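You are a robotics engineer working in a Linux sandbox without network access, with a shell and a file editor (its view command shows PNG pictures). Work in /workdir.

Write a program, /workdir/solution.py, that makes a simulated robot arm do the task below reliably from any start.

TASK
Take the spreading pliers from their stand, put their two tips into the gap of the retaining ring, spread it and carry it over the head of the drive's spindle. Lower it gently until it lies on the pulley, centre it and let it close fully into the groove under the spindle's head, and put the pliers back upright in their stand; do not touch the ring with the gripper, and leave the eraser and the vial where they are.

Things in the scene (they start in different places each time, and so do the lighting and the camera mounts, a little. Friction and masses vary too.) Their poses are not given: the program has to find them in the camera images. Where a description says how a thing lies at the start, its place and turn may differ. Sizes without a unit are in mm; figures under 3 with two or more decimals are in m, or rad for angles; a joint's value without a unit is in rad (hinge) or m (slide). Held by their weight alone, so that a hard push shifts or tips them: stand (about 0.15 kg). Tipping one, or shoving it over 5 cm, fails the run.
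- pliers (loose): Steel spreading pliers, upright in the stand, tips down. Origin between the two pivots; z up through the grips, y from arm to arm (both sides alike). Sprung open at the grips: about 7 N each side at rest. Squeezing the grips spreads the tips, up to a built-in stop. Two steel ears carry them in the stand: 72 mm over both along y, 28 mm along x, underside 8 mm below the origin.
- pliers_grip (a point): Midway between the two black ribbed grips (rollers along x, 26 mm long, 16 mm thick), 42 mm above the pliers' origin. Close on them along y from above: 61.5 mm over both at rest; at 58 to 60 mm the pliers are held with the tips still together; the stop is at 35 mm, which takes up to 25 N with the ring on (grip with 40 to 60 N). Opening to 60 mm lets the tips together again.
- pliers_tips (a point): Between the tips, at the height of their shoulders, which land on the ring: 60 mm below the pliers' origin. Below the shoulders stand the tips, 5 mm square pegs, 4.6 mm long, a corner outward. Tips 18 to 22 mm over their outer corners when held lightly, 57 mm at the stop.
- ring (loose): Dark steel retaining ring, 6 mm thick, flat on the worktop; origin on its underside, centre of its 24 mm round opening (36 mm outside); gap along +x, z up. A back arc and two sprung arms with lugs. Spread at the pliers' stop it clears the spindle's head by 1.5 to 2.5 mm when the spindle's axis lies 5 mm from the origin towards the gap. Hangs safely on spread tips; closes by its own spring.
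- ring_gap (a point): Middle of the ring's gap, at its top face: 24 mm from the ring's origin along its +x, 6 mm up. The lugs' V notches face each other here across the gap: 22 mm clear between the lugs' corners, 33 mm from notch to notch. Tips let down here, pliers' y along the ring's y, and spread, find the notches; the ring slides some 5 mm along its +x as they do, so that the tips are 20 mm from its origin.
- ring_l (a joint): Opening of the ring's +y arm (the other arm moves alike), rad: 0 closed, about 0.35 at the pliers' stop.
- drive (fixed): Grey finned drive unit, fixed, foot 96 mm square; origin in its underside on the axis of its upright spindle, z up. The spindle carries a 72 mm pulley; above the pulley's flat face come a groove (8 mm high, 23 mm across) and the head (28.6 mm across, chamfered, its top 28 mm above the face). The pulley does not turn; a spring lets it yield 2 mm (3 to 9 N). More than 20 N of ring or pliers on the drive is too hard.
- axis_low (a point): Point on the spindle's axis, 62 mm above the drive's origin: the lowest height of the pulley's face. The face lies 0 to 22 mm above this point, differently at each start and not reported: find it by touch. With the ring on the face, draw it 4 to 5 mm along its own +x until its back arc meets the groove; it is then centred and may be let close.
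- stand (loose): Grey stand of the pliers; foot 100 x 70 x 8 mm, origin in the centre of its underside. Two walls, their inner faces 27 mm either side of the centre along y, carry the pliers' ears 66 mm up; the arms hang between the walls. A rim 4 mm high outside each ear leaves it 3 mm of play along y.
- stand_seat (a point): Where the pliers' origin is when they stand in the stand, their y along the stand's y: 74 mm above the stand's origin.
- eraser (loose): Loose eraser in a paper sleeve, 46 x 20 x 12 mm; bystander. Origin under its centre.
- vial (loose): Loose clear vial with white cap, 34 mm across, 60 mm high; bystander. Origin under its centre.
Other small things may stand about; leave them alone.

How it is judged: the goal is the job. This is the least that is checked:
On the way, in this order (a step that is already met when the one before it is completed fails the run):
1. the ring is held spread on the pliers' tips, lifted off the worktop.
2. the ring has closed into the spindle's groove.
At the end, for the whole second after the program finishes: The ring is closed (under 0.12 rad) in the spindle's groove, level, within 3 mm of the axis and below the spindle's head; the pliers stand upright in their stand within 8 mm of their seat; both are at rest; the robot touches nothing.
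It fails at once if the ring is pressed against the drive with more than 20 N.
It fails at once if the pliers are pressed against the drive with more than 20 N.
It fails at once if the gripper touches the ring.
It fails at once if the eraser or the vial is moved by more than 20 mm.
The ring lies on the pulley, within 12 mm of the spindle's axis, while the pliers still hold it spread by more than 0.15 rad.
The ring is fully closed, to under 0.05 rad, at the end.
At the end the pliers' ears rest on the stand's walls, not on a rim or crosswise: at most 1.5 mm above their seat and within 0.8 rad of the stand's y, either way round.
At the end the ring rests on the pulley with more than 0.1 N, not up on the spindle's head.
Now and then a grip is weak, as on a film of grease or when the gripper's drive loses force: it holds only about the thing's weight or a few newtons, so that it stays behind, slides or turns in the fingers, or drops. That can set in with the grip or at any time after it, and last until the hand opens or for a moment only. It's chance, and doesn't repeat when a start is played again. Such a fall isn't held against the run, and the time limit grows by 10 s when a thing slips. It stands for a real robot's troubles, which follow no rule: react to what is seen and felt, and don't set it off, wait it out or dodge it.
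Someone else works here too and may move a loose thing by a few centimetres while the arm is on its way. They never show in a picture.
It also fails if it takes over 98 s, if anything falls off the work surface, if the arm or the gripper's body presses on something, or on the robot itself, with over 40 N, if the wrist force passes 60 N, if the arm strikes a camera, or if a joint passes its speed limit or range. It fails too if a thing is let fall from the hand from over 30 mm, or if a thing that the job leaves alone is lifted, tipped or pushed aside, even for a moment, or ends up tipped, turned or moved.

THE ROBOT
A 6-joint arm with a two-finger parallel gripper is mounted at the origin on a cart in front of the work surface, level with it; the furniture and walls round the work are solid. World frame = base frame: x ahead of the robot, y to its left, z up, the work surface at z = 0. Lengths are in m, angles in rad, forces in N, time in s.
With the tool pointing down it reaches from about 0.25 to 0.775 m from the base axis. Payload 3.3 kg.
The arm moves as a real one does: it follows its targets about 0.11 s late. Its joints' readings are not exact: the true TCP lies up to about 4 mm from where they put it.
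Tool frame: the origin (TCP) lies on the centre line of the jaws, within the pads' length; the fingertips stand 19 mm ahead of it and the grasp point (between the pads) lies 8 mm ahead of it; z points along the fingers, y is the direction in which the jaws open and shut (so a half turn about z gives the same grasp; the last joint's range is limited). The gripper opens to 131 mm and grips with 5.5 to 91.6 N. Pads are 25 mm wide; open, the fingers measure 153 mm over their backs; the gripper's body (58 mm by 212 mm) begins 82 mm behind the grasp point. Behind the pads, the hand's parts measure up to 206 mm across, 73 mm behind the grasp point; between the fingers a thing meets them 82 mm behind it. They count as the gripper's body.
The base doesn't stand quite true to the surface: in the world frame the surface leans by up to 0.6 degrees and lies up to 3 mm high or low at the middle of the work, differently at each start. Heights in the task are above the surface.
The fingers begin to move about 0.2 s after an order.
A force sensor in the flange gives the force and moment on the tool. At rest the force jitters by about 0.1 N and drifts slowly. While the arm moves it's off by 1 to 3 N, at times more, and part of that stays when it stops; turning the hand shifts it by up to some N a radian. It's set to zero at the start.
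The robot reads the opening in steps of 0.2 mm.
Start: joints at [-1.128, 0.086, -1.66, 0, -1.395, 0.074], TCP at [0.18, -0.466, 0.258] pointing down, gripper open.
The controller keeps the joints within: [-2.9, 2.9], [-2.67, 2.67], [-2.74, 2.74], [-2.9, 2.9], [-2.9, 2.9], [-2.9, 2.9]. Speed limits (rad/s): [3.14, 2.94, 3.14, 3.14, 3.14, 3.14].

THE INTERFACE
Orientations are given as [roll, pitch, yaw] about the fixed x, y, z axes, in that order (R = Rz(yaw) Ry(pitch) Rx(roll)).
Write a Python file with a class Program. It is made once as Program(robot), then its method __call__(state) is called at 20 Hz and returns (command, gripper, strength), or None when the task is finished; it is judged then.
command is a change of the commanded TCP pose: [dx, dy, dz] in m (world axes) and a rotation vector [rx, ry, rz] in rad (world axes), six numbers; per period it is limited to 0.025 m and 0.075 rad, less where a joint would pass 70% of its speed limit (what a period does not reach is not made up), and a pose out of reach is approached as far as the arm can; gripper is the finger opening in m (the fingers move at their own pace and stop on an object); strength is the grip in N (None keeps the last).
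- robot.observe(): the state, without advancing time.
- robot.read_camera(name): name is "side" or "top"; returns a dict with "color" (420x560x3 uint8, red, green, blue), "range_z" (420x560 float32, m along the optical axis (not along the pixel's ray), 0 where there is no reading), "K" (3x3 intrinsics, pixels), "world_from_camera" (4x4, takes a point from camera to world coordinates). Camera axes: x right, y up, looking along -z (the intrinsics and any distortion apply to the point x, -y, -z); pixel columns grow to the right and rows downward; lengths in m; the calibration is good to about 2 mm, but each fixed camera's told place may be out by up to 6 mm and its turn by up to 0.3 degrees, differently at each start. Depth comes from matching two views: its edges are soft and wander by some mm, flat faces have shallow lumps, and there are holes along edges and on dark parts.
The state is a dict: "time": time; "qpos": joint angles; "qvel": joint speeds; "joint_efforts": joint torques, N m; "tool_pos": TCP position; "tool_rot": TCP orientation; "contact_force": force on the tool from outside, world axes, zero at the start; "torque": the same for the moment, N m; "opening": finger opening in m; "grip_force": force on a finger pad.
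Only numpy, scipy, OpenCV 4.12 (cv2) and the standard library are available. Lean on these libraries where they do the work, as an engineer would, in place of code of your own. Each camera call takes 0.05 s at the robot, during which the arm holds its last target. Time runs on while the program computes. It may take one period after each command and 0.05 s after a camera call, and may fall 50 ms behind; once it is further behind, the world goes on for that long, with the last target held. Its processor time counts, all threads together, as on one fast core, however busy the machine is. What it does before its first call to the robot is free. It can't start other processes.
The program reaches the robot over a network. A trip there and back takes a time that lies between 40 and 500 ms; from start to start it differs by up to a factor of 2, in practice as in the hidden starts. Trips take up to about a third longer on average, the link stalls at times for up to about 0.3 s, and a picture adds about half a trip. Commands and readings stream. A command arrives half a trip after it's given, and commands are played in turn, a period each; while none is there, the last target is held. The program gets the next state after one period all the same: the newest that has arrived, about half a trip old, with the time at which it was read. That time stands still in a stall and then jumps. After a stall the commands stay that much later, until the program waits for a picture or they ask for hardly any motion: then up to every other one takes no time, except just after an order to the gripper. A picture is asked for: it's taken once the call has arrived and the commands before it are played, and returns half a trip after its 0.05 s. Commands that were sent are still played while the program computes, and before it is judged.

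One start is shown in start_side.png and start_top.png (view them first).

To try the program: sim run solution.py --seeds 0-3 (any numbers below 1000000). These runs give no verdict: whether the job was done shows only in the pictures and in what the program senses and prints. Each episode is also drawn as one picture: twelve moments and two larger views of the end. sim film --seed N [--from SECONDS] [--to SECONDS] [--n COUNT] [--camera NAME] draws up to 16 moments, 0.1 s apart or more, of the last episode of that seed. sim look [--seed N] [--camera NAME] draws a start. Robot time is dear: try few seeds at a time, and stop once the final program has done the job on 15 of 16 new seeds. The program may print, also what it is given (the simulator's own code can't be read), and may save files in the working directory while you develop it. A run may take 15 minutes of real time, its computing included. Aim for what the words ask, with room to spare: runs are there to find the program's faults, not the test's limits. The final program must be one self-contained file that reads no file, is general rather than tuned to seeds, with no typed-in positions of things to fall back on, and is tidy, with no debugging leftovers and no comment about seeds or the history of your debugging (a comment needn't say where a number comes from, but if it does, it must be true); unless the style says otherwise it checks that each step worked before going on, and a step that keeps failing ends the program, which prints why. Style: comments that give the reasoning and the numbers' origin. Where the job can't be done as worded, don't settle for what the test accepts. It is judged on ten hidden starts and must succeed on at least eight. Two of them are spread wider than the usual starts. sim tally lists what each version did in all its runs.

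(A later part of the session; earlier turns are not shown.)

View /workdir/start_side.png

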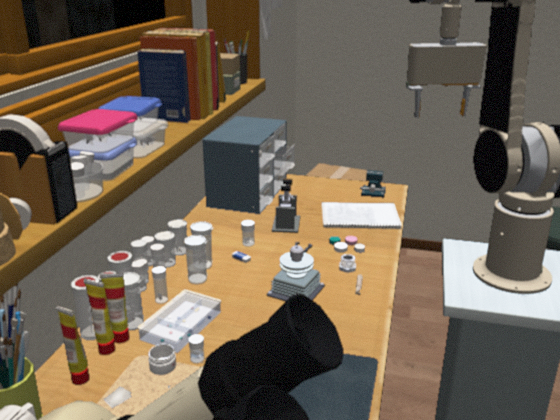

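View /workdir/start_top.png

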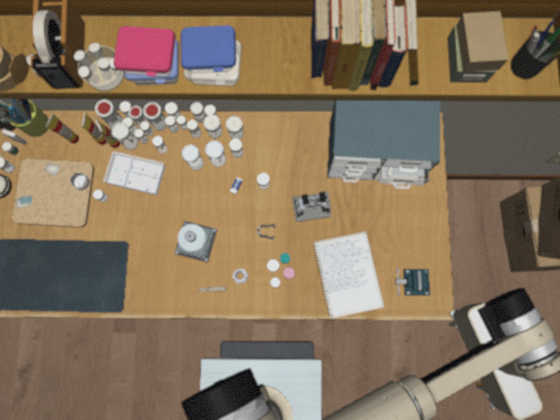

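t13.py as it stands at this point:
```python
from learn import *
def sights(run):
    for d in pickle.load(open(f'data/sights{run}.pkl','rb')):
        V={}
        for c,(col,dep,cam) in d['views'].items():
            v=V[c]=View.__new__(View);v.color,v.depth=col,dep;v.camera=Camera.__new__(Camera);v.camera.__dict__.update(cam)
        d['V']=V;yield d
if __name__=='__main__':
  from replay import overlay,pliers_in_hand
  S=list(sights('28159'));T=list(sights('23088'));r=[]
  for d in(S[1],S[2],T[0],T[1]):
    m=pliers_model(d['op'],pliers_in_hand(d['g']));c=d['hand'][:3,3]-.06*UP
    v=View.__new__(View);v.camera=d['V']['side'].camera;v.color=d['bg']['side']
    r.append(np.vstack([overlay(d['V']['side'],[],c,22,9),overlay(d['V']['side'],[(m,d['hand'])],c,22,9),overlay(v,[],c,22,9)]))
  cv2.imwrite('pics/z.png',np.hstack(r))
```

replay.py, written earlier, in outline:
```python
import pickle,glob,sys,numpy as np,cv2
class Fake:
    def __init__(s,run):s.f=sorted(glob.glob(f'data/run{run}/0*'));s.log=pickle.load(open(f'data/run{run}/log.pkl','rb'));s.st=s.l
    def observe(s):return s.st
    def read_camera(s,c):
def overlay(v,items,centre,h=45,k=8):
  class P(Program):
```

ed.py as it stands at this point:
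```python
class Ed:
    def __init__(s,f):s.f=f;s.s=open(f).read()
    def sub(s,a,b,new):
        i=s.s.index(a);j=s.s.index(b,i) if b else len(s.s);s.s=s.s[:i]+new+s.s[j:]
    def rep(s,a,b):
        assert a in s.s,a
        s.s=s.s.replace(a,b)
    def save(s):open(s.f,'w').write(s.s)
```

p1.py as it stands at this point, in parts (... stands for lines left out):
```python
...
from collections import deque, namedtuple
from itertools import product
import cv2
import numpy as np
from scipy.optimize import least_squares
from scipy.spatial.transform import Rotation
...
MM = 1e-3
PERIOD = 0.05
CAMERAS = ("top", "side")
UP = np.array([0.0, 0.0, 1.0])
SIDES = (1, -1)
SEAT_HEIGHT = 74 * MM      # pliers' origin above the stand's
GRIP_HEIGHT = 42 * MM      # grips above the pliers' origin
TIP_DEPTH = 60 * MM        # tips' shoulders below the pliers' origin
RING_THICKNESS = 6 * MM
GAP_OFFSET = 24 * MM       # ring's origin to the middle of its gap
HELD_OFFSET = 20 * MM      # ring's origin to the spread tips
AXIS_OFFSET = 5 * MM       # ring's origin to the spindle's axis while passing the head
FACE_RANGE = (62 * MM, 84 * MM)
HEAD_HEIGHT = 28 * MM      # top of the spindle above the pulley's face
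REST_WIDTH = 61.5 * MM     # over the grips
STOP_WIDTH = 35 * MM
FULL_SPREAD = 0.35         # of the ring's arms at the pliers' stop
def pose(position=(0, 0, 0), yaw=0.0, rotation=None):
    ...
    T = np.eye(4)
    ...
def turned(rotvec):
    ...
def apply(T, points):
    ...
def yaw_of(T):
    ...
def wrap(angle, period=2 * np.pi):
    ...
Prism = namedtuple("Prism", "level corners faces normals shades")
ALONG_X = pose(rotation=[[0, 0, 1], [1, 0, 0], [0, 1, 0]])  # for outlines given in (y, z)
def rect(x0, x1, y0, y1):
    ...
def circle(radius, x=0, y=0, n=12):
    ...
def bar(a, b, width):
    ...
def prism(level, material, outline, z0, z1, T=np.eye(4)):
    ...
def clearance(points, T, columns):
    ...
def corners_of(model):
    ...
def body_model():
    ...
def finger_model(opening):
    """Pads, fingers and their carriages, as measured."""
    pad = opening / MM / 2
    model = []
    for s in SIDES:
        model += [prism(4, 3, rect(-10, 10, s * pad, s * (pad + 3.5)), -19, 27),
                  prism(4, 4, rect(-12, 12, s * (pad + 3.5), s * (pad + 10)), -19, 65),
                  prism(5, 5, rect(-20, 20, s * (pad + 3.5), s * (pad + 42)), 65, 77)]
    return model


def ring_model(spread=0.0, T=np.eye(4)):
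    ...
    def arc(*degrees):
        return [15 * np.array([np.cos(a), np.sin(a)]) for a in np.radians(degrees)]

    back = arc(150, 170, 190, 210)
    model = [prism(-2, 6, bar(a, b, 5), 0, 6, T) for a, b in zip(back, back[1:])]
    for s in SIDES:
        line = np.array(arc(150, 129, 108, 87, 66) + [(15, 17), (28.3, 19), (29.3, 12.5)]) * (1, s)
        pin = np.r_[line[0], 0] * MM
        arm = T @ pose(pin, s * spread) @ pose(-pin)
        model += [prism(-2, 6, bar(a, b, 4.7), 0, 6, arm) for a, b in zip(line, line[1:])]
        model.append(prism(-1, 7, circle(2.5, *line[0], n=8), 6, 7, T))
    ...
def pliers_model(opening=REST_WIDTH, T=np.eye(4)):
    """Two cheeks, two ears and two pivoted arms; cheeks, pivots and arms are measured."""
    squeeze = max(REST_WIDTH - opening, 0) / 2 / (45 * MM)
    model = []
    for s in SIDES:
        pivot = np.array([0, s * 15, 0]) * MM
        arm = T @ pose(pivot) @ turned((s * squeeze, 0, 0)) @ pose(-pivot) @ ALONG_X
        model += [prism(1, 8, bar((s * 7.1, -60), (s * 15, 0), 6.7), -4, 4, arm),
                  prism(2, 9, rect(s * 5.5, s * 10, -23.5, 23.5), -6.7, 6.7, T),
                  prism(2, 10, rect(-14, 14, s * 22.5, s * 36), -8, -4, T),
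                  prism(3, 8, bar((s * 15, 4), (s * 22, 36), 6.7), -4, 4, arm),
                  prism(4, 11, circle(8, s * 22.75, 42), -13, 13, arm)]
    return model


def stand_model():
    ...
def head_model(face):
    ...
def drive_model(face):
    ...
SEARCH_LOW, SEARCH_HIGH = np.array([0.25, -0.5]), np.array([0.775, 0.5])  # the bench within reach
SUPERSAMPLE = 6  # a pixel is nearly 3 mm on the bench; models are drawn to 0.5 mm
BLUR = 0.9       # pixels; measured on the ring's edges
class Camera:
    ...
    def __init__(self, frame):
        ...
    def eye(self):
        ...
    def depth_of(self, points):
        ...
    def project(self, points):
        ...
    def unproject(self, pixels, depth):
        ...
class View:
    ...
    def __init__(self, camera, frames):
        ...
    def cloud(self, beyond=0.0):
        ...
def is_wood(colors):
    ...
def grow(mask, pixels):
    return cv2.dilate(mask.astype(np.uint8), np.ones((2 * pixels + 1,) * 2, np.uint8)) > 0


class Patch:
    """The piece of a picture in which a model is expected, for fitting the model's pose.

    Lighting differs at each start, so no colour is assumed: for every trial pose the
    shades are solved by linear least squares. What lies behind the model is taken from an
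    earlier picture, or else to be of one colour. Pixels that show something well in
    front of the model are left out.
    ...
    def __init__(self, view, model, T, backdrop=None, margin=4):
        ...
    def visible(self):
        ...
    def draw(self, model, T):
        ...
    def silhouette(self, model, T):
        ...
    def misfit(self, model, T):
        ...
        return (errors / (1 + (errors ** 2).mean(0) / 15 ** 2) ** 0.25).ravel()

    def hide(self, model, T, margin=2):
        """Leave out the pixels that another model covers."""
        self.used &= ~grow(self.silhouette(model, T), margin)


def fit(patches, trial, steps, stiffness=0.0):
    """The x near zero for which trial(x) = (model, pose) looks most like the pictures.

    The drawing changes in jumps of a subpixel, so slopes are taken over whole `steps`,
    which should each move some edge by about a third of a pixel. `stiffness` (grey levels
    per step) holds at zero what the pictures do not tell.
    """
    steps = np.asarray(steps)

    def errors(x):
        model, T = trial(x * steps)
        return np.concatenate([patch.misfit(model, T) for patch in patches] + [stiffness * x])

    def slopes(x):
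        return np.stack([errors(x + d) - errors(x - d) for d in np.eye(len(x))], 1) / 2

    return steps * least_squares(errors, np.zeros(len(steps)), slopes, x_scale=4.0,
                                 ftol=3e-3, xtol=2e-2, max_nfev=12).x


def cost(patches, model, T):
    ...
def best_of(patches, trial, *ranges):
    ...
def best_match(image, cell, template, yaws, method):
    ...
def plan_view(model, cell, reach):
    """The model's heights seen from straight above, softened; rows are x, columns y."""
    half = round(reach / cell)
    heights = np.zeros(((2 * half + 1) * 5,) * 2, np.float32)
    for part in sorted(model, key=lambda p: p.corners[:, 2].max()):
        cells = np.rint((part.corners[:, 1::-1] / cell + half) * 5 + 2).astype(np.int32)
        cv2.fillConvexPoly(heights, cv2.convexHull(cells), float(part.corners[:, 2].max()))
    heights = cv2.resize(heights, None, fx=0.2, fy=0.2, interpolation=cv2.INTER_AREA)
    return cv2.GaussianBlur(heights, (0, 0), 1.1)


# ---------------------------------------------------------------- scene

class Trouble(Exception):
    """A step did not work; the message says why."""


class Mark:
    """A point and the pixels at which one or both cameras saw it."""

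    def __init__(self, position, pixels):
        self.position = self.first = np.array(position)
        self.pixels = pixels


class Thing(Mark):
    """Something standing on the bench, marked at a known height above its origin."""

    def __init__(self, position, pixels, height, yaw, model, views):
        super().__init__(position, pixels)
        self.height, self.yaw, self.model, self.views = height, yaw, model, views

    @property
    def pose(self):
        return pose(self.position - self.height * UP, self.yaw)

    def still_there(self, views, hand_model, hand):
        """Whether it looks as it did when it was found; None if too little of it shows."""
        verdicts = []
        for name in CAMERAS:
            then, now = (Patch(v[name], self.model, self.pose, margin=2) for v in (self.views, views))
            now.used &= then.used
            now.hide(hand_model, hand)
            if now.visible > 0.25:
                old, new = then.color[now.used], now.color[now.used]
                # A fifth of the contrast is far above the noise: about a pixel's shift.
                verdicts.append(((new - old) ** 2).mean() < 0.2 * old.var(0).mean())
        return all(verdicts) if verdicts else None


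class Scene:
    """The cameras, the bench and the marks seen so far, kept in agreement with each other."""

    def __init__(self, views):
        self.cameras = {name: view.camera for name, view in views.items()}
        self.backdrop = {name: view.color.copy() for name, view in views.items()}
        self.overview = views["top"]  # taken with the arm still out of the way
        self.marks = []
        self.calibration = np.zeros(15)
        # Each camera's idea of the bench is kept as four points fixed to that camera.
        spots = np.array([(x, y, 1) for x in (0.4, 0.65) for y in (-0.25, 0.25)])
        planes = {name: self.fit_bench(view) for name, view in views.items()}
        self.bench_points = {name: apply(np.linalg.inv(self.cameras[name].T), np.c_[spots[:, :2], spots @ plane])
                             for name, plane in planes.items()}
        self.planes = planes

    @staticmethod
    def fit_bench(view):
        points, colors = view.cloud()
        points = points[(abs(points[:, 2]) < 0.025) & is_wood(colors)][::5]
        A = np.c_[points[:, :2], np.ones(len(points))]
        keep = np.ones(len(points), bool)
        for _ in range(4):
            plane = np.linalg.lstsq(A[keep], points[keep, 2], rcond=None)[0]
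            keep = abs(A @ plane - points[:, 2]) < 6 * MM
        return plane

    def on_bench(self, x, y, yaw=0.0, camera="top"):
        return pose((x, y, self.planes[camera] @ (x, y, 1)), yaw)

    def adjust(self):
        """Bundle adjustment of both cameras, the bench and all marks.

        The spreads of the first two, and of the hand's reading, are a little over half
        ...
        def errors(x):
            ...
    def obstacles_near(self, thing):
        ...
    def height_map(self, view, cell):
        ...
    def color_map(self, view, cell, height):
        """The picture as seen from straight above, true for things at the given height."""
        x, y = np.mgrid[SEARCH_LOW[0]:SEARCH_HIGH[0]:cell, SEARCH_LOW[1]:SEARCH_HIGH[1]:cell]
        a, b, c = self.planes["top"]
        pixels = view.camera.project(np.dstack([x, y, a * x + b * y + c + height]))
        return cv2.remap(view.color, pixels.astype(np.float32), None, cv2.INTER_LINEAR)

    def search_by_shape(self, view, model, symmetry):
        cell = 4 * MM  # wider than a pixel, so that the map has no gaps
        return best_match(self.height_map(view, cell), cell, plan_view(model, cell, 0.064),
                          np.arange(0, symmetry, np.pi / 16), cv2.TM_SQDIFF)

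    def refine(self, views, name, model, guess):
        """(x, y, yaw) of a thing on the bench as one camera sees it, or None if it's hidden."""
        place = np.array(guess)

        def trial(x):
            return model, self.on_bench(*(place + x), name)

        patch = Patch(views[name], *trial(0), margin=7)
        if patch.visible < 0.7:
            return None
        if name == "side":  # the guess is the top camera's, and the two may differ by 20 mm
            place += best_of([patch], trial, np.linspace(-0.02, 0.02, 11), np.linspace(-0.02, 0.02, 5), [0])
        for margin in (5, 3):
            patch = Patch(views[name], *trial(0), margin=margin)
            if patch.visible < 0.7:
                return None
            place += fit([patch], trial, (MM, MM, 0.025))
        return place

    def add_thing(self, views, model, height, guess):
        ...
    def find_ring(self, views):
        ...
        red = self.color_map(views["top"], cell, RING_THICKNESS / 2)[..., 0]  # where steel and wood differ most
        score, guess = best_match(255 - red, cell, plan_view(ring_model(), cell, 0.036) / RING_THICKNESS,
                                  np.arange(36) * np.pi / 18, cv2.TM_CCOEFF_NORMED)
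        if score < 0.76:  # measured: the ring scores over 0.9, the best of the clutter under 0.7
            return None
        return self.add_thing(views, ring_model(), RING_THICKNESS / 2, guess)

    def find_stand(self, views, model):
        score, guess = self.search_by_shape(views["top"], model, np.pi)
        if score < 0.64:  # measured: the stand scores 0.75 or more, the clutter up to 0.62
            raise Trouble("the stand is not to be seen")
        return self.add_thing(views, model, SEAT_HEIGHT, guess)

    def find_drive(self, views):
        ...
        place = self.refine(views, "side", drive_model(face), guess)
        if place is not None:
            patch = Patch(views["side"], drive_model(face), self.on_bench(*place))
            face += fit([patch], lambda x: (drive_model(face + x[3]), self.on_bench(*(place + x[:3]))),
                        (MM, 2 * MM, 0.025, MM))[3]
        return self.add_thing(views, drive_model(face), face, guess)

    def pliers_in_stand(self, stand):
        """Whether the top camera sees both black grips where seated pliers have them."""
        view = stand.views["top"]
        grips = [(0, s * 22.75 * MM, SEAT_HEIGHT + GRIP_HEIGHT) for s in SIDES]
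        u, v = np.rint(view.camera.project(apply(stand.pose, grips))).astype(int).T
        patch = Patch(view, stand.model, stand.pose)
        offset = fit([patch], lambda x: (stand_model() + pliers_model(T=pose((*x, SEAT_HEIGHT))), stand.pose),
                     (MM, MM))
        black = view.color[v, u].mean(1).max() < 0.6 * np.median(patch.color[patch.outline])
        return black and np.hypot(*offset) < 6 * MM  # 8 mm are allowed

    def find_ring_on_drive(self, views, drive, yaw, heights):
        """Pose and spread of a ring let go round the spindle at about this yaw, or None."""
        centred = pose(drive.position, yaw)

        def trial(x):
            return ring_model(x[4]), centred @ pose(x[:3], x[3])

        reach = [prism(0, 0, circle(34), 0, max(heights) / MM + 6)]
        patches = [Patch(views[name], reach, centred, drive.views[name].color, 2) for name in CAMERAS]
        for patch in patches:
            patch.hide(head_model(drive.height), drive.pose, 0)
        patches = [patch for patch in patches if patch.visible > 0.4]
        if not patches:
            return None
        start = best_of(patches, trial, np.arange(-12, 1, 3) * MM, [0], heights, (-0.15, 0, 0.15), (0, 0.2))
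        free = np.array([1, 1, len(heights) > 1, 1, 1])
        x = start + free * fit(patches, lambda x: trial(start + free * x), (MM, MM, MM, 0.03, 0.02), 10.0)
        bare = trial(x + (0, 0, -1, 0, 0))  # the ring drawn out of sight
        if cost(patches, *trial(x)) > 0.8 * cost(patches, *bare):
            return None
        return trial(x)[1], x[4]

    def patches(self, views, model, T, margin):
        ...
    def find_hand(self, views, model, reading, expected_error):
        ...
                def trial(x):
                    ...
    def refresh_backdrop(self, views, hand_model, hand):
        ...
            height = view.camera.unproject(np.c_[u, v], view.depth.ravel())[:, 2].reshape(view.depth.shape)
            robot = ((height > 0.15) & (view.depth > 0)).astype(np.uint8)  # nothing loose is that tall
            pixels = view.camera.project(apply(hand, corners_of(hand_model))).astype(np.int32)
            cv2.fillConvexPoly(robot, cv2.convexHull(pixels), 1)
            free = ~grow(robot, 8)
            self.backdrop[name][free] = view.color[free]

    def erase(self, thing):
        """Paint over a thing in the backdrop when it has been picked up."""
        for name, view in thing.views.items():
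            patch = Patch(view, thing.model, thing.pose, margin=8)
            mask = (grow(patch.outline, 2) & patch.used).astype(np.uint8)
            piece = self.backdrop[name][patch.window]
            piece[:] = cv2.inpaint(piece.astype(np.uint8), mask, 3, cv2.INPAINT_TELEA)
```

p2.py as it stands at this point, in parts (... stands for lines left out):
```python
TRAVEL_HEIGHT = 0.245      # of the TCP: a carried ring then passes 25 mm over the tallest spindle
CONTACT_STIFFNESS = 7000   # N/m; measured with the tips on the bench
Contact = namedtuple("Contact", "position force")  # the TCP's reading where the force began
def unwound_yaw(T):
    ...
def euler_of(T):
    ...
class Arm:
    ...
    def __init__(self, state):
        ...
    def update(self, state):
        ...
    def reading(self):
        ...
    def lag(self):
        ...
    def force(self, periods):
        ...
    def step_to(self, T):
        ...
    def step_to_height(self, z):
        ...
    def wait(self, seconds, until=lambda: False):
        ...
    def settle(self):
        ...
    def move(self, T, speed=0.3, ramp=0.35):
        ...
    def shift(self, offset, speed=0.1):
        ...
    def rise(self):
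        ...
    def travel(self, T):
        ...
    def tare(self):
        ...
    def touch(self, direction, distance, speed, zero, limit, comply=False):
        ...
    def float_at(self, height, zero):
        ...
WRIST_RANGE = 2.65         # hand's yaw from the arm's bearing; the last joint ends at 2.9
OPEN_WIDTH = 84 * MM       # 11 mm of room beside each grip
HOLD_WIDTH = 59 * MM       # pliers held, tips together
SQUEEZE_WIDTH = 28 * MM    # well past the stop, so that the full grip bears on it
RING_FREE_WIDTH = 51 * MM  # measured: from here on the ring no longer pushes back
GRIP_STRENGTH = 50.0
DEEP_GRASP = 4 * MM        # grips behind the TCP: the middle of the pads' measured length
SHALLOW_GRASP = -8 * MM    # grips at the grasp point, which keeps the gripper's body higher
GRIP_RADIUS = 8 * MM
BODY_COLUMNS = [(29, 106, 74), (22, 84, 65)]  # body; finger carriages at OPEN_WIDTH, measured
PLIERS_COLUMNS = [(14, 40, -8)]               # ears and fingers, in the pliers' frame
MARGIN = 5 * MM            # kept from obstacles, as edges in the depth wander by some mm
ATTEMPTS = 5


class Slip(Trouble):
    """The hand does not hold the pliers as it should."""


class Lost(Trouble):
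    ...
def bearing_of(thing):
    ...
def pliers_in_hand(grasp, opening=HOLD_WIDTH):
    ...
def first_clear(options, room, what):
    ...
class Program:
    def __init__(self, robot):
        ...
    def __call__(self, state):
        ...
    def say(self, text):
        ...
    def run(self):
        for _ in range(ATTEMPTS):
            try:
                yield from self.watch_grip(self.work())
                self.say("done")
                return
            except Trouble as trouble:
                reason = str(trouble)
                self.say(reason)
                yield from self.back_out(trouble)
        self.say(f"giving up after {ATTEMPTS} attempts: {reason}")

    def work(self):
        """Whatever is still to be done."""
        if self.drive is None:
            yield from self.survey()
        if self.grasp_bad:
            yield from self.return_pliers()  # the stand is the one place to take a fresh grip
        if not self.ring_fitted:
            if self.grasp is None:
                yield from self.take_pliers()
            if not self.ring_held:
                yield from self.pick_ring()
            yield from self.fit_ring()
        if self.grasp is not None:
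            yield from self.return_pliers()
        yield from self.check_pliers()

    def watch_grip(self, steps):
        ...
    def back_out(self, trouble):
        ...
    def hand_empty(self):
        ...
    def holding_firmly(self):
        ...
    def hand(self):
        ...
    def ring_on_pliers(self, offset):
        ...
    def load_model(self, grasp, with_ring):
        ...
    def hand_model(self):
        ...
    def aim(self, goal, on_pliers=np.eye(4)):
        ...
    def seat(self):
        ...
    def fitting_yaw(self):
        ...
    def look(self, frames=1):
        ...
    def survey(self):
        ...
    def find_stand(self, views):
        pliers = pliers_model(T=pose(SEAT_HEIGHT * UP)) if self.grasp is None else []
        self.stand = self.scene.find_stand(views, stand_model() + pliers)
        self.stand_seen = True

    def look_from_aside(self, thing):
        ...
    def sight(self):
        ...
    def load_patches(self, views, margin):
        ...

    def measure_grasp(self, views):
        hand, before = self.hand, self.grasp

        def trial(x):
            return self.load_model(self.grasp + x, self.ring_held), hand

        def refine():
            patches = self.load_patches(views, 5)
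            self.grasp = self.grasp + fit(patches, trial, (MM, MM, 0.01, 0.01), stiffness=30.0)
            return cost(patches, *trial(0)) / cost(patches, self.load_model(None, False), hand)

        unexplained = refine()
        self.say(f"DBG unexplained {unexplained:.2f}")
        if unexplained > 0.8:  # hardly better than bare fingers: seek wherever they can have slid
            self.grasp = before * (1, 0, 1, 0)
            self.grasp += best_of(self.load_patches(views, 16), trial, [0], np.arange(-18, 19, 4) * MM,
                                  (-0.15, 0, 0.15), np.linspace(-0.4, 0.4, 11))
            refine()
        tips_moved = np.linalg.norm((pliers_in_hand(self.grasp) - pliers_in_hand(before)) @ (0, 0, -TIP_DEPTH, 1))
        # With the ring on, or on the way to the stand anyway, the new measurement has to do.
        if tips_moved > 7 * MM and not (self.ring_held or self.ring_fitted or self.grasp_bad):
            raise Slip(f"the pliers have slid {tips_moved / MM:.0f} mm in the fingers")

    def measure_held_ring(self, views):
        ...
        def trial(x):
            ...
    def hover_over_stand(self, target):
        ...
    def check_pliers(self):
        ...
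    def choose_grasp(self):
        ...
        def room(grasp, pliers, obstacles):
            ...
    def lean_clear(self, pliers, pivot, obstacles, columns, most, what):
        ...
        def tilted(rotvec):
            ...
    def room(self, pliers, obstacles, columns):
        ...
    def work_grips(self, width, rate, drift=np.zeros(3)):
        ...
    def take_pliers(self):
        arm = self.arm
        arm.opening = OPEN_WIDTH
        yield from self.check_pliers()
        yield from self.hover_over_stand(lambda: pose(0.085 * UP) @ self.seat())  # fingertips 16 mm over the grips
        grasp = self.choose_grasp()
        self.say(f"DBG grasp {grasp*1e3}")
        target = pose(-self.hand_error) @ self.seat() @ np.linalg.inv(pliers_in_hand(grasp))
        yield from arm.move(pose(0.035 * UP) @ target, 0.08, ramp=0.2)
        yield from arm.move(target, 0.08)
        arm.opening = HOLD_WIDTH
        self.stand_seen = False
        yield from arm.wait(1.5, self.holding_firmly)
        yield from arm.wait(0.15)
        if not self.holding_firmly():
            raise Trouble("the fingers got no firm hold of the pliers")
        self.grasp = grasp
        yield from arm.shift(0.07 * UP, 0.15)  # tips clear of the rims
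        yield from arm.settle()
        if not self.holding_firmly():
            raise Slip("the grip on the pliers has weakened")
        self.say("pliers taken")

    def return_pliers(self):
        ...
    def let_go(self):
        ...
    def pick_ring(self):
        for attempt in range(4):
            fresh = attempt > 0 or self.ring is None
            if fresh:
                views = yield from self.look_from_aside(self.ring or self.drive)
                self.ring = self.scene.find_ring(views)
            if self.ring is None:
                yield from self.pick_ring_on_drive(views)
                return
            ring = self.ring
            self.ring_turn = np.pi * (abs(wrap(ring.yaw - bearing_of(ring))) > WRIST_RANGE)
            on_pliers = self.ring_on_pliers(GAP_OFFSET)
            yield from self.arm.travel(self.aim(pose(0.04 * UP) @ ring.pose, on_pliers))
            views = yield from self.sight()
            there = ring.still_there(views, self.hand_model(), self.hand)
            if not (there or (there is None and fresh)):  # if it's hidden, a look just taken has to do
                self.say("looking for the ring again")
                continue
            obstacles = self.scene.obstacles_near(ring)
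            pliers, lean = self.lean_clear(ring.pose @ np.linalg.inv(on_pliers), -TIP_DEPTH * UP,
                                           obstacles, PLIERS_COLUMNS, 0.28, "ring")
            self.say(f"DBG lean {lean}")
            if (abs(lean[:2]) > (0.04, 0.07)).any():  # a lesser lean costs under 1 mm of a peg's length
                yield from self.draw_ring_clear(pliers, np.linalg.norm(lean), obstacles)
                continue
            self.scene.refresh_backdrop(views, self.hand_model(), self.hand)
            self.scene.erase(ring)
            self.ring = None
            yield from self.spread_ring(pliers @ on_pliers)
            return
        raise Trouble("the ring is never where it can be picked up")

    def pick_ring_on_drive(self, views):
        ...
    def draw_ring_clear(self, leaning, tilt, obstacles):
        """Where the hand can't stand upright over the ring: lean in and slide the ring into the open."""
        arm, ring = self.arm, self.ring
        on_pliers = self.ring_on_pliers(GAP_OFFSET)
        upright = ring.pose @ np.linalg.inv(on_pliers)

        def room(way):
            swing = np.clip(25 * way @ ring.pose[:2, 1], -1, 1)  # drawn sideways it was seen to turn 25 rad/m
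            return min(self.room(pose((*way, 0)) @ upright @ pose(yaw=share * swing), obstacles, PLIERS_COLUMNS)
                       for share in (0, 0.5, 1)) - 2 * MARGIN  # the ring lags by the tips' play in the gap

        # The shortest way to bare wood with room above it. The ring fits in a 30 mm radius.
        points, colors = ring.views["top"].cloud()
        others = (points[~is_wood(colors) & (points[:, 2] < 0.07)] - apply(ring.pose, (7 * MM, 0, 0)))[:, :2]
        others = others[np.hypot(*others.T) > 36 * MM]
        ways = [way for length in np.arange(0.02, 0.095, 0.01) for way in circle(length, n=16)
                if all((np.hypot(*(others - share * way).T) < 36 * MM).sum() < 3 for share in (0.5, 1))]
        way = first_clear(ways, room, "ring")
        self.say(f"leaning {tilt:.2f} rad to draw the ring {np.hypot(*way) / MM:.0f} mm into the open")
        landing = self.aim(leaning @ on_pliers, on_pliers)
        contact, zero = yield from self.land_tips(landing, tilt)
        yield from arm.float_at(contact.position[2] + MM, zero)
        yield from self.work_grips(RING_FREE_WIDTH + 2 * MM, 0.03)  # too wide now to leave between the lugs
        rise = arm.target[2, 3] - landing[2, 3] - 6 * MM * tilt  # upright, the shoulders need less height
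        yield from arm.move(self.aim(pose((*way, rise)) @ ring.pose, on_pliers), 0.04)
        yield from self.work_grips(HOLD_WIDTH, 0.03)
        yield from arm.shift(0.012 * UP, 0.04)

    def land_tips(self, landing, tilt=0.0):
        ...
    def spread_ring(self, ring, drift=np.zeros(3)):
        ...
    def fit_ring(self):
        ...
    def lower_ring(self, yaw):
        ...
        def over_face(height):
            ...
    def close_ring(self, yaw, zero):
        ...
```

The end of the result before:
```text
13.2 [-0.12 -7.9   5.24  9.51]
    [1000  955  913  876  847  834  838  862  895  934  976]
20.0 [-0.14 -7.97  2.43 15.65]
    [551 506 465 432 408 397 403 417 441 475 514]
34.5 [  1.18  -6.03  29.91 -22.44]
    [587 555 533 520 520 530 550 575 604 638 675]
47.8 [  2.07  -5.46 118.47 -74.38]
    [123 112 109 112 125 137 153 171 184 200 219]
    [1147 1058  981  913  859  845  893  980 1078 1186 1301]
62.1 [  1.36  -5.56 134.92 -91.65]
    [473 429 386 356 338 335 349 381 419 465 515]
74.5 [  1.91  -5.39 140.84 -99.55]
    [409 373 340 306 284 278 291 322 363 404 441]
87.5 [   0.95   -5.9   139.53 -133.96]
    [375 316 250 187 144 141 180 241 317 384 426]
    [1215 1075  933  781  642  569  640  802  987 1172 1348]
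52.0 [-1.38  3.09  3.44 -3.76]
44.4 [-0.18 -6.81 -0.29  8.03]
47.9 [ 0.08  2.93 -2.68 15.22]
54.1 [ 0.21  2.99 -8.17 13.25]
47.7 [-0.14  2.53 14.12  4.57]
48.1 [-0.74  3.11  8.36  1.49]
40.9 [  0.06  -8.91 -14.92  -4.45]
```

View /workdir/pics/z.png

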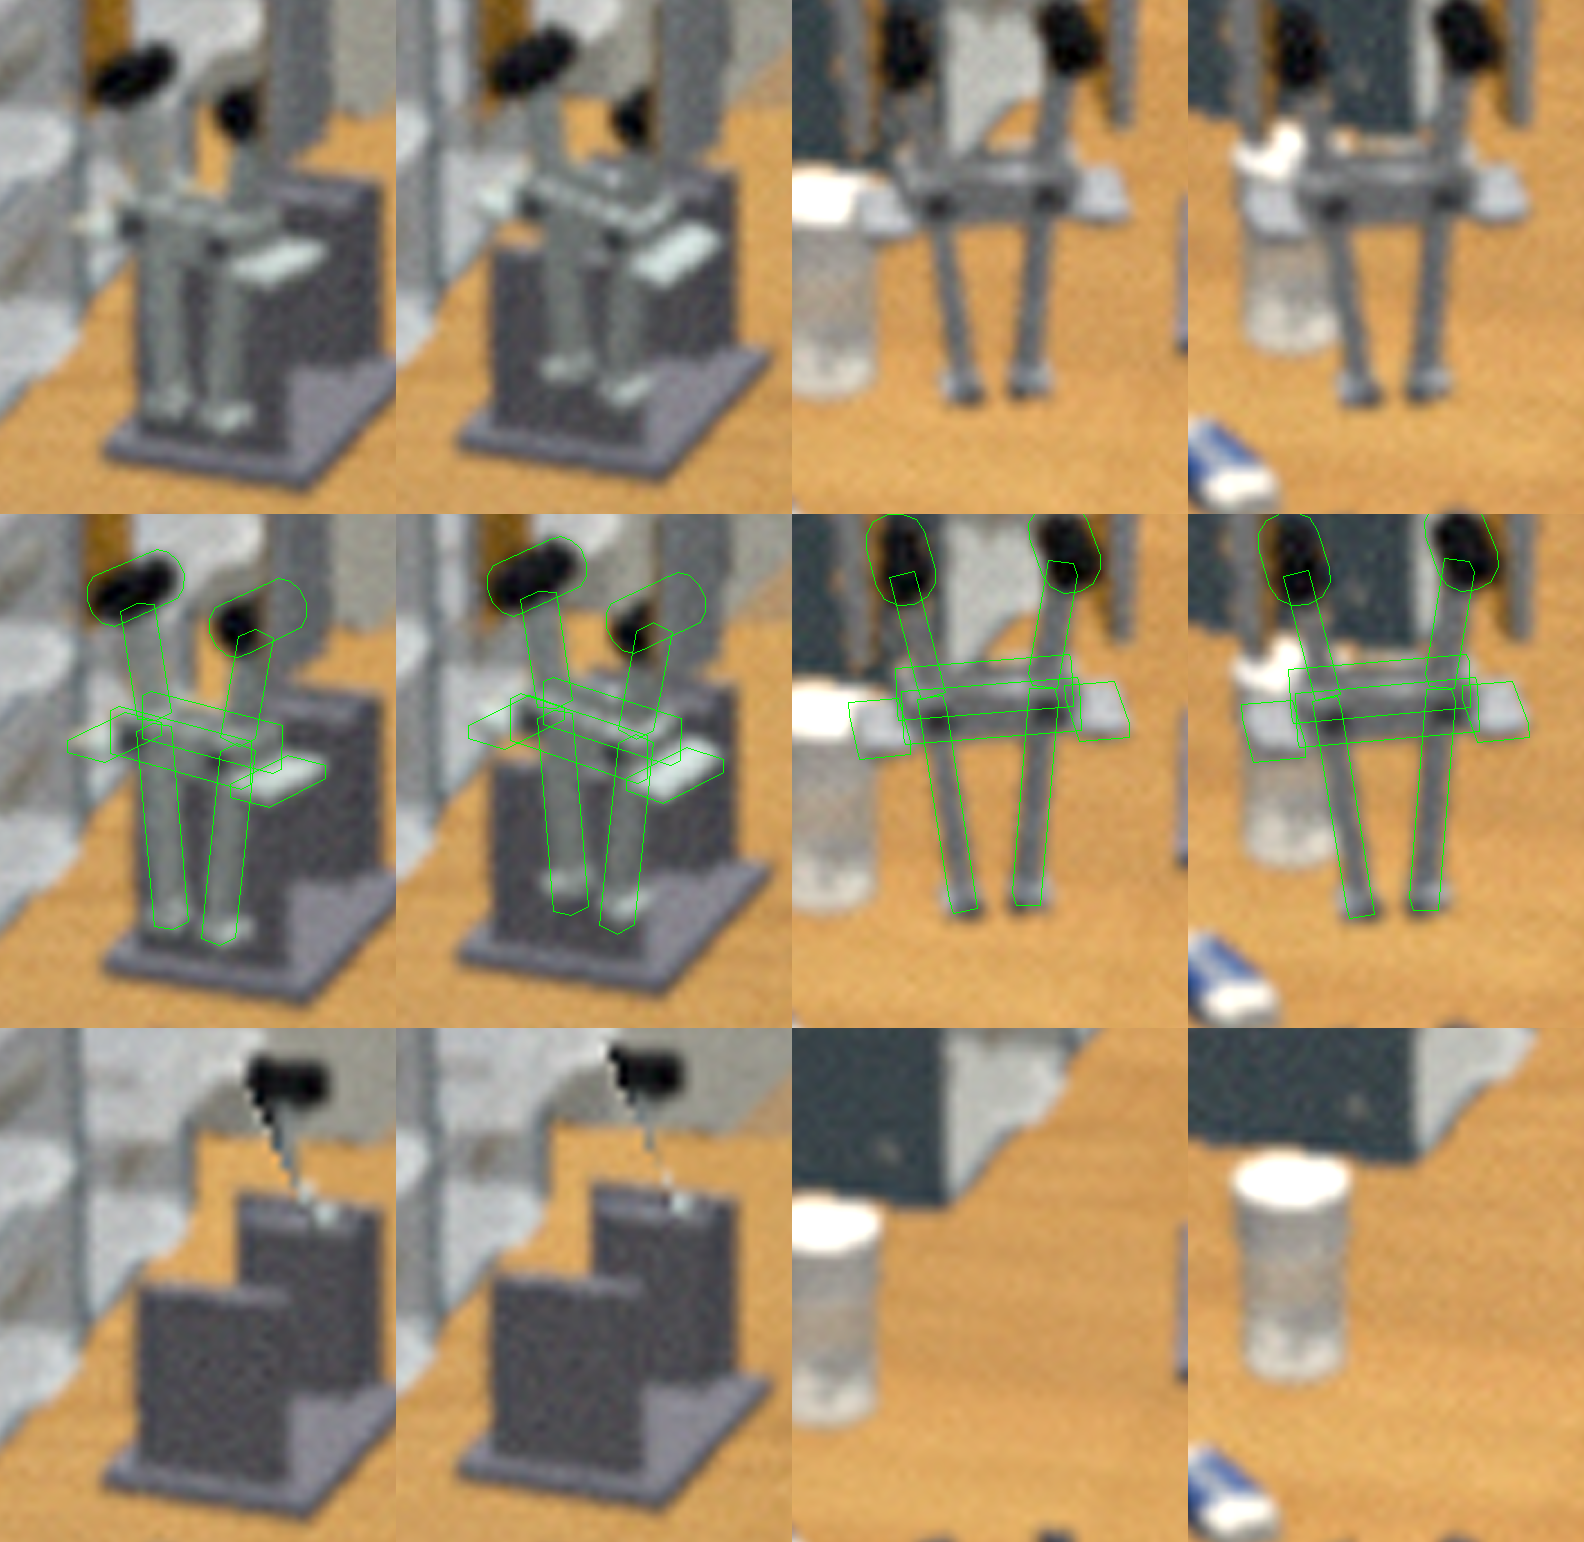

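```bash
cd /workdir; cat > t14.py <<'E'
from t13 import *
from replay import pliers_in_hand
def pl(s,op,T):
    sq=(61.5*MM-op)/2/(45*MM);m=[]
    for g in SIDES:
        pv=np.array([0,g*15,0])*MM;arm=T@pose(pv)@turned((g*sq,0,0))@pose(-pv)@ALONG_X
        m+=[prism(0,20,rect(g*s.s0,g*s.s1,-60,s.sz),-s.sx,s.sx,arm),prism(-3,19,rect(g*5,g*10,-64.6,-60),-2.5,2.5,arm),
        prism(1,8,bar((g*s.ty,s.sz),(g*15,0),s.aw),-s.ax,s.ax,arm),prism(2,9,rect(g*s.b0,g*s.b1,-s.by,s.by),-s.bz,s.bt,T),prism(2,10,rect(-14,14,g*s.e0,g*36),-8,s.ez,T),
        prism(3,8,bar((g*15,s.uz),(g*22,36),s.aw),-s.ax,s.ax,arm),prism(4,11,circle(8,g*22.75,s.gz),-13,13,arm)]
        for h in SIDES:
            p=prism(3,21,circle(s.r,g*15,0,n=8),10*h,10*h,T@ALONG_X);i=8+(h>0)
            m.append(p._replace(faces=[p.faces[i]],normals=p.normals[i:i+1],shades=p.shades[i:i+1]))
    return m
items=[]
for run,k in(('23088',1),('24693',1),('24522',0),('26598',0),('24968',0),('26985',1)):
    d=list(sights(run))[k];v=d['V']['side']
    items.append([v,lambda s,x,d=d:(finger_model(d['op'])[:2]+finger_model(d['op'])[3:5]+pl(s,d['op'],pliers_in_hand(x)),d['hand']),d['g'],[MM,MM,.01,.01],d['bg']['side']]);print(d['g'])
learn(dict(s0=3,s1=13,sz=-57,sx=6.5,ty=7.5,aw=6.7,ax=4,b0=5.5,b1=10,by=23.5,bz=6.7,bt=6.7,e0=22.5,ez=-4,uz=6,gz=42,r=3.5),items,'z',5)
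E
export OMP_NUM_THREADS=1 OPENBLAS_NUM_THREADS=1; python3 t14.py
```

```text
[-0.    0.    0.    0.02]
[-0.    0.   -0.    0.01]
[0.   0.   0.   0.01]
[-0.  0.  0. -0.]
[0.   0.   0.01 0.  ]
[ 0.   -0.01 -0.01  0.01]
Traceback (most recent call last):
  File "/workdir/t14.py", line 18, in <module>
    learn(dict(s0=3,s1=13,sz=-57,sx=6.5,ty=7.5,aw=6.7,ax=4,b0=5.5,b1=10,by=23.5,bz=6.7,bt=6.7,e0=22.5,ez=-4,uz=6,gz=42,r=3.5),items,'z',5)
    ~~~~~^^^^^^^^^^^^^^^^^^^^^^^^^^^^^^^^^^^^^^^^^^^^^^^^^^^^^^^^^^^^^^^^^^^^^^^^^^^^^^^^^^^^^^^^^^^^^^^^^^^^^^^^^^^^^^^^^^^^^^^^^^^^^^^^^
  File "/workdir/learn.py", line 17, in learn
    for p,i in zip(P,items):i[2]=i[2]+p.fit(lambda x:i[1](n,i[2]+x),i[3])
                                      ^^^^^
AttributeError: 'Patch' object has no attribute 'fit'
```

```bash
cd /workdir; sed -i 's/p.fit(lambda/fit([p],lambda/' learn.py; sed -i 's/^items=\[\]/np.set_printoptions(precision=4);items=[]/' t14.py; export OMP_NUM_THREADS=1 OPENBLAS_NUM_THREADS=1; python3 t14.py
```

```text
[-0.0016  0.0039  0.001   0.0228]
[-0.0008  0.0028 -0.0012  0.011 ]
[0.0007 0.0029 0.002  0.0053]
[-0.      0.0033  0.0048 -0.0044]
[0.0006 0.0027 0.0066 0.0015]
[ 0.0031 -0.0094 -0.0093  0.0065]
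{'s0': 3.3, 's1': 13.1, 'sz': -57.5, 'sx': 6.6, 'ty': 7.1, 'aw': 6.1, 'ax': 3.9, 'b0': 5.7, 'b1': 9.8, 'by': 23.0, 'bz': 7.4, 'bt': 6.3, 'e0': 23.3, 'ez': -4.6, 'uz': 5.4, 'gz': 40.8, 'r': 3.6} 9.802630236099402
{'s0': 3.5, 's1': 13.0, 'sz': -57.0, 'sx': 6.6, 'ty': 7.2, 'aw': 6.1, 'ax': 3.9, 'b0': 5.7, 'b1': 9.8, 'by': 23.0, 'bz': 6.9, 'bt': 6.9, 'e0': 23.3, 'ez': -4.2, 'uz': 5.8, 'gz': 41.2, 'r': 3.8} 9.833418951711675
{'s0': 3.4, 's1': 13.0, 'sz': -57.5, 'sx': 6.5, 'ty': 7.1, 'aw': 6.1, 'ax': 3.9, 'b0': 5.6, 'b1': 10.1, 'by': 22.8, 'bz': 7.2, 'bt': 6.4, 'e0': 23.1, 'ez': -4.6, 'uz': 5.4, 'gz': 40.7, 'r': 3.7} 9.828756879893277
{'s0': 3.4, 's1': 13.1, 'sz': -56.8, 'sx': 6.2, 'ty': 7.1, 'aw': 6.1, 'ax': 3.9, 'b0': 5.5, 'b1': 10.1, 'by': 22.8, 'bz': 6.6, 'bt': 7.1, 'e0': 23.4, 'ez': -4.0, 'uz': 5.9, 'gz': 41.4, 'r': 3.7} 9.826734132490753
{'s0': 3.4, 's1': 13.1, 'sz': -56.8, 'sx': 6.2, 'ty': 7.1, 'aw': 6.1, 'ax': 3.9, 'b0': 5.5, 'b1': 10.1, 'by': 22.8, 'bz': 6.6, 'bt': 7.1, 'e0': 23.4, 'ez': -4.0, 'uz': 5.9, 'gz': 41.4, 'r': 3.7} 9.839621686355363
Traceback (most recent call last):
  File "/workdir/t14.py", line 18, in <module>
    learn(dict(s0=3,s1=13,sz=-57,sx=6.5,ty=7.5,aw=6.7,ax=4,b0=5.5,b1=10,by=23.5,bz=6.7,bt=6.7,e0=22.5,ez=-4,uz=6,gz=42,r=3.5),items,'z',5)
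    ~~~~~^^^^^^^^^^^^^^^^^^^^^^^^^^^^^^^^^^^^^^^^^^^^^^^^^^^^^^^^^^^^^^^^^^^^^^^^^^^^^^^^^^^^^^^^^^^^^^^^^^^^^^^^^^^^^^^^^^^^^^^^^^^^^^^^^
  File "/workdir/learn.py", line 23, in learn
    for i,p in zip(items,P):print(i[2],round(p.rms,1))
                                             ^^^^^
AttributeError: 'Patch' object has no attribute 'rms'
```

```bash
cd /workdir; python3 - <<'E'
from ed import Ed
e=Ed('p1.py')
e.rep('"""Two cheeks, two ears and two pivoted arms; cheeks, pivots and arms are measured."""','"""Pegs, shoulders, arms, cheeks, ears, grips and screws; all but pegs and grips partly measured."""')
e.sub("        model += [prism(1, 8, bar((s * 7.1","    return model",'''        model += [prism(-3, 19, rect(s * 5, s * 10, -64.6, -60), -2.5, 2.5, arm),
                  prism(0, 20, rect(s * 3.4, s * 13, -60, -57), -6.4, 6.4, arm),
                  prism(1, 8, bar((s * 7.1, -57), (s * 15, 0), 6.1), -4, 4, arm),
                  prism(2, 9, rect(s * 5.5, s * 10, -23, 23), -6.8, 6.8, T),
                  prism(2, 10, rect(-14, 14, s * 23, s * 36), -8, -4, T),
                  prism(3, 8, bar((s * 15, 5.7), (s * 22, 36), 6.1), -4, 4, arm),
                  prism(4, 11, circle(8, s * 22.75, 42), -13, 13, arm)]
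        for x, outer in ((-10, slice(8, 9)), (10, slice(9, 10))):  # a screw shows from its own side only
            screw = prism(3, 21, circle(3.7, s * 15, 0, n=8), x, x, T @ ALONG_X)
            model.append(Prism(3, screw.corners, screw.faces[outer], screw.normals[outer], screw.shades[outer]))
''')
e.rep("& ~hidden\n","& ~hidden & ~np.isnan(self.behind[..., 0])\n")
e.rep('''    front of the model are left out.''','''    front of the model are left out, as are those whose backdrop is unknown (NaN).''')
e.sub("    def erase(",None,'''    def forget(self, model, T):
        """Mark the backdrop as unknown where it shows a thing that has been picked up."""
        for name, camera in self.cameras.items():
            mask = np.zeros(self.backdrop[name].shape[:2], np.uint8)
            for part in model:
                pixels = np.rint(camera.project(apply(T, part.corners))).astype(np.int32)
                cv2.fillConvexPoly(mask, cv2.convexHull(pixels), 1)
            self.backdrop[name][grow(mask, 1)] = np.nan
''')
e.sub("    def search_by_shape","    def refine",'''    def search_by_shape(self, view, model, symmetry, near=None):
        """Score and (x, y, yaw) of the best match in the depth; within 0.15 m of `near`, if given."""
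        cell = 4 * MM  # wider than a pixel, so that the map has no gaps
        heights = self.height_map(view, cell)
        if near is not None:
            x, y = np.indices(heights.shape) * cell + (SEARCH_LOW - near.position[:2])[:, None, None]
            heights[np.hypot(x, y) > 0.15] = 0
        return best_match(heights, cell, plan_view(model, cell, 0.064),
                          np.arange(0, symmetry, np.pi / 16), cv2.TM_SQDIFF)

''')
e.sub("    def find_stand",'''            raise Trouble("the stand''','''    def find_stand(self, views, model, last_seen):
        score, guess = self.search_by_shape(views["top"], model, np.pi, last_seen)
        if score < 0.45:  # measured: 0.76 or more with the pliers in it, 0.63 or more without
''')
e.sub("    def pliers_in_stand","    def find_ring_on_drive",'''    @staticmethod
    def pliers_in_stand(stand):
        """Whether the top camera sees both grips standing high, and the pliers in their seat."""
        view = stand.views["top"]
        points = apply(np.linalg.inv(stand.pose), view.cloud()[0])
        high = points[points[:, 2] > SEAT_HEIGHT + GRIP_HEIGHT / 2]
        if any((np.hypot(high[:, 0], high[:, 1] - s * 22.75 * MM) < 0.015).sum() < 5 for s in SIDES):
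            return False
        offset = fit([Patch(view, stand.model, stand.pose)],
                     lambda x: (stand_model() + pliers_model(T=pose((*x, SEAT_HEIGHT))), stand.pose), (MM, MM))
        return np.hypot(*offset) < 6 * MM  # 8 mm are allowed

''')
e.rep("def fit(patches, trial, steps, stiffness=0.0):","def fit(patches, trial, steps, stiffness=0.0, tolerance=3e-3):")
e.rep("ftol=3e-3, xtol=2e-2, max_nfev=12","ftol=tolerance, xtol=7 * tolerance, max_nfev=14")
e.save()
e=Ed('p2.py')
e.rep("stand_model() + pliers)","stand_model() + pliers, self.stand)")
e.rep("self.scene.erase(ring)","self.scene.forget(ring.model, ring.pose)")
e.rep('''        self.grasp = grasp
''','''        self.grasp = grasp
        self.scene.forget([part for part in pliers_model() if part.level > 1], self.seat())  # what showed of them
''')
e.sub("        def refine():","        tips_moved",'''        def refine(stiffness, tolerance):
            """Fit the grasp; returns the share of the bare fingers' misfit that remains."""
            patches = self.load_patches(views, 5)
            self.grasp = self.grasp + fit(patches, trial, steps, stiffness, tolerance)
            return cost(patches, *trial(0)) / cost(patches, self.load_model(None, False), hand)

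        # A swing towards the camera hardly shows. So the grasp is held to what it was, unless
        # it has evidently changed.
        steps = np.array([MM, MM, 0.01, 0.01])
        unexplained = refine(60.0, 3e-3)
        if (abs(self.grasp - before) > 1.8 * steps).any():
            unexplained = refine(10.0, 3e-4)
        self.say(f"DBG unexplained {unexplained:.2f}")
        if unexplained > 0.7:  # good fits left under 0.5: seek wherever the pliers can have slid
            self.grasp = before * (1, 0, 1, 0)
            self.grasp += best_of(self.load_patches(views, 16), trial, [0], np.arange(-18, 19, 6) * MM,
                                  (-0.15, 0, 0.15), np.linspace(-0.4, 0.4, 11))
            refine(10.0, 3e-4)
''')
e.rep('''        yield from arm.float_at(contact.position[2] + MM, zero)
''','''        # Opening sinks the tips by 1 mm and the arm sags by another; they must not rub the ring down.
        yield from arm.float_at(contact.position[2] + 2.5 * MM, zero)
''')
e.rep('''        rise = arm.target[2, 3] - landing[2, 3] - 6 * MM * tilt  # upright, the shoulders need less height
''','''        rise = arm.target[2, 3] - landing[2, 3]
''')
e.rep('''        yield from self.work_grips(HOLD_WIDTH, 0.03)
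''','''        yield from self.work_grips(HOLD_WIDTH, 0.03)
        yield from arm.wait(0.2)
''')
e.sub("        for _ in range(ATTEMPTS):","    def work(self",'''        reasons = []
        while True:
            try:
                yield from self.watch_grip(self.work())
                self.say("done")
                return
            except Trouble as trouble:
                reasons.append(str(trouble))
                self.say(trouble)
                yield from self.back_out(trouble)
            if reasons.count(reasons[-1]) == REPEATS or len(reasons) == 3 * REPEATS:
                self.say(f"giving up: {reasons[-1]}")
                return

''')
e.rep("ATTEMPTS = 5","REPEATS = 3                # of one trouble, before giving up")
e.save()
E
rm -r data/run*; cat p1.py p2.py dev.py > try.py; sim run try.py --seeds 13,20-22 | grep -v -e unexplained.0.[0-3] -e drawn
```

```text
seed 13: ran (81.61 s, 13.28 s of it while the program computed)
  peaks (forces smoothed over 0.04 s; joint_speed as a share of its limit): {'wrist_N': 14.0, 'joint_speed': 0.46}; upsets: ['ring was moved 32 mm at 4.7 s']
  printed:
    /workdir/data/run28159
      6.1 s:   sight e=[0.27 2.05 2.02] ['top', 'side'] grasp=None
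      6.1 s: DBG grasp [ 0. -8.  0.  0.]
      9.6 s: pliers taken
     13.5 s:   sight e=[-0.17  1.11  1.68] ['top', 'side'] grasp=[-0.07 -7.95  6.38  3.82]
     13.5 s: looking for the ring again
     20.2 s:   sight e=[-0.09  0.93  1.53] ['top', 'side'] grasp=[-0.34 -7.89  6.63  5.28]
     20.2 s: DBG lean [ 0.   -0.12  0.  ]
     20.2 s: leaning 0.12 rad to draw the ring 30 mm into the open
     25.3 s: DBG ring touch [ 0.15 -0.23  3.32]
     34.8 s:   sight e=[0.08 0.76 1.58] ['top', 'side'] grasp=[ 0.22 -7.92  6.51  3.77]
     34.8 s: DBG lean [0. 0. 0.]
     38.8 s: DBG ring touch [ 0.09 -0.25  3.37]
     42.2 s: DBG spread 18.8 [ 2.53 -3.74  9.12]
     42.7 s: ring spread and lifted
     47.8 s:   sight e=[-0.84 -0.88  1.27] ['top', 'side'] grasp=[ 0.26 -8.4   7.23 -4.9 ]
     47.8 s: DBG held ring [ -0.38  -0.13 -31.19 -11.88] 0.18
     57.0 s: DBG face touch (array([ 0.17, -0.12,  0.6 ]), array([-0.2 , -0.03,  2.67]))
     61.4 s: DBG draw 6.3 [-0.8  -2.51 -0.31] [ 0.46  1.26 -0.3 ]
     66.6 s: DBG fitted [0.41 0.03 0.  ]
     66.6 s: ring fitted, 0.4 mm off the axis, 0.00 rad open
     70.7 s:   sight e=[0.71 1.46 1.08] ['top', 'side'] grasp=[ 0.18 -7.94  5.01 -2.19]
     75.7 s: DBG seat touch [ 0.02 -0.21  0.94] 0.0
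     76.7 s: pliers put back
     79.4 s: done
    peak Fz {'spread_ring': 15.6, 'lower_ring': 4.1, 'close_ring': 3.8, 'return_pliers': 8.6}
seed 20: ran (66.45 s, 12.43 s of it while the program computed)
  peaks (forces smoothed over 0.04 s; joint_speed as a share of its limit): {'wrist_N': 16.11, 'joint_speed': 0.47}; upsets: ['ring was moved 26 mm at 5.6 s']
  printed:
    /workdir/data/run26985
      6.2 s:   sight e=[1.31 0.63 2.11] ['top', 'side'] grasp=None
      6.2 s: DBG grasp [ 0. -8.  0.  0.]
      9.3 s: pliers taken
     13.6 s:   sight e=[0.13 0.69 1.4 ] ['top', 'side'] grasp=[ 1.51 -8.55 -1.69 -6.32]
     13.6 s: looking for the ring again
     20.3 s:   sight e=[0.09 0.59 1.3 ] ['top', 'side'] grasp=[ 2.05 -8.92 -3.77 -6.13]
     20.3 s: DBG lean [0.03 0.   0.  ]
     24.9 s: DBG ring touch [ 0.11 -0.28  2.51]
     28.8 s: DBG spread 18.6 [ 1.46 -0.34  7.52]
     29.3 s: ring spread and lifted
     33.6 s:   sight e=[-0.93 -0.53  0.66] ['top', 'side'] grasp=[  0.3   -8.89 -10.27  -1.94]
     33.6 s: DBG held ring [ -0.37  -0.12 -34.87  -6.01] 0.10
     42.8 s: DBG face touch (array([ 0.27, -0.29,  0.73]), array([0.32, 0.28, 2.82]))
     46.6 s: DBG draw 6.6 [-0.28 -1.02  0.32] [ 0.6   0.81 -0.36]
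     51.7 s: DBG fitted [ 0.53 -0.19  0.  ]
     51.7 s: ring fitted, 0.6 mm off the axis, 0.01 rad open
     55.9 s:   sight e=[1.62 0.56 1.6 ] ['top', 'side'] grasp=[ 0.22 -8.8  -8.94 -1.39]
     60.3 s: DBG seat touch [ 0.11 -0.2   0.38] 0.0
     61.2 s: pliers put back
     63.9 s: done
    peak Fz {'spread_ring': 11.2, 'lower_ring': 4.5, 'close_ring': 4.6, 'return_pliers': 6.4}
seed 21: ran (61.98 s, 13.18 s of it while the program computed)
  peaks (forces smoothed over 0.04 s; joint_speed as a share of its limit): {'wrist_N': 14.54, 'joint_speed': 0.67}
  printed:
    /workdir/data/run28516
      8.0 s:   sight e=[0.13 1.41 0.97] ['top', 'side'] grasp=None
      8.0 s: DBG grasp [  0.  -8. 150.   0.]
     11.9 s: pliers taken
     15.1 s:   sight e=[0.03 0.21 0.63] ['top', 'side'] grasp=[  0.    -8.66 150.93  -3.29]
     15.1 s: DBG lean [0. 0. 0.]
     19.4 s: DBG ring touch [ 0.14 -0.26  3.02]
     22.9 s: DBG spread 18.6 [-2.27 -0.91  9.9 ]
     23.4 s: ring spread and lifted
     26.6 s:   sight e=[-1.43  0.59  0.54] ['top', 'side'] grasp=[  0.35  -8.13 177.9    1.11]
     26.6 s: DBG held ring [ -0.6    0.09 -48.43  -2.59] 0.16
     37.0 s: DBG face touch (array([0.18, 0.07, 0.69]), array([0.25, 0.36, 2.66]))
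     41.5 s: DBG draw 6.6 [-0.11 -0.78 -0.3 ] [ 0.71  1.05 -0.34]
     46.8 s: DBG fitted [-2.02 -0.35  0.  ]
     46.8 s: ring fitted, 2.1 mm off the axis, 0.00 rad open
     50.7 s:   sight e=[0.35 1.32 0.62] ['top', 'side'] grasp=[ -0.24  -8.46 179.79   6.86]
     55.7 s: DBG seat touch [ 0.08 -0.33  0.8 ] 0.0
     56.7 s: pliers put back
     59.7 s: done
    peak Fz {'spread_ring': 15.5, 'lower_ring': 3.8, 'close_ring': 3.4, 'return_pliers': 5.3}
seed 22: ran (56.24 s, 10.16 s of it while the program computed)
  peaks (forces smoothed over 0.04 s; joint_speed as a share of its limit): {'wrist_N': 15.2, 'joint_speed': 0.23}
  printed:
    /workdir/data/run28060
      7.4 s:   sight e=[-0.58 -0.27  2.6 ] ['top', 'side'] grasp=None
      7.4 s: DBG grasp [0. 4. 0. 0.]
     10.8 s: pliers taken
     13.8 s:   sight e=[-0.74 -0.72  1.83] ['top', 'side'] grasp=[ 0.52  3.99 -2.09  1.75]
     13.8 s: DBG lean [0. 0. 0.]
     18.2 s: DBG ring touch [ 0.14 -0.21  2.48]
     21.8 s: DBG spread 19.9 [ 1.44 -0.44  4.48]
     22.2 s: ring spread and lifted
     25.0 s:   sight e=[-0.8  -1.35  1.7 ] ['top', 'side'] grasp=[  0.22   3.63 -10.23   1.12]
     25.0 s: DBG held ring [ -0.86   0.3  -46.76 -31.62] 0.25
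     33.5 s: DBG face touch (array([ 0.16, -0.12,  0.81]), array([-0.41,  0.32,  2.64]))
     37.2 s: DBG draw 6.6 [-1.11 -1.62 -0.43] [ 0.48  0.91 -0.25]
     41.9 s: DBG fitted [ 0.28 -0.21  0.  ]
     41.9 s: ring fitted, 0.3 mm off the axis, 0.01 rad open
     45.9 s:   sight e=[-0.08  0.31  1.47] ['top', 'side'] grasp=[  0.07   3.8  -10.48   3.32]
     50.1 s: DBG seat touch [ 0.04 -0.18  0.52] 0.0
     51.0 s: pliers put back
     53.9 s: done
    peak Fz {'spread_ring': 15.9, 'lower_ring': 4.2, 'close_ring': 2.6, 'return_pliers': 8.2}
4 run
```

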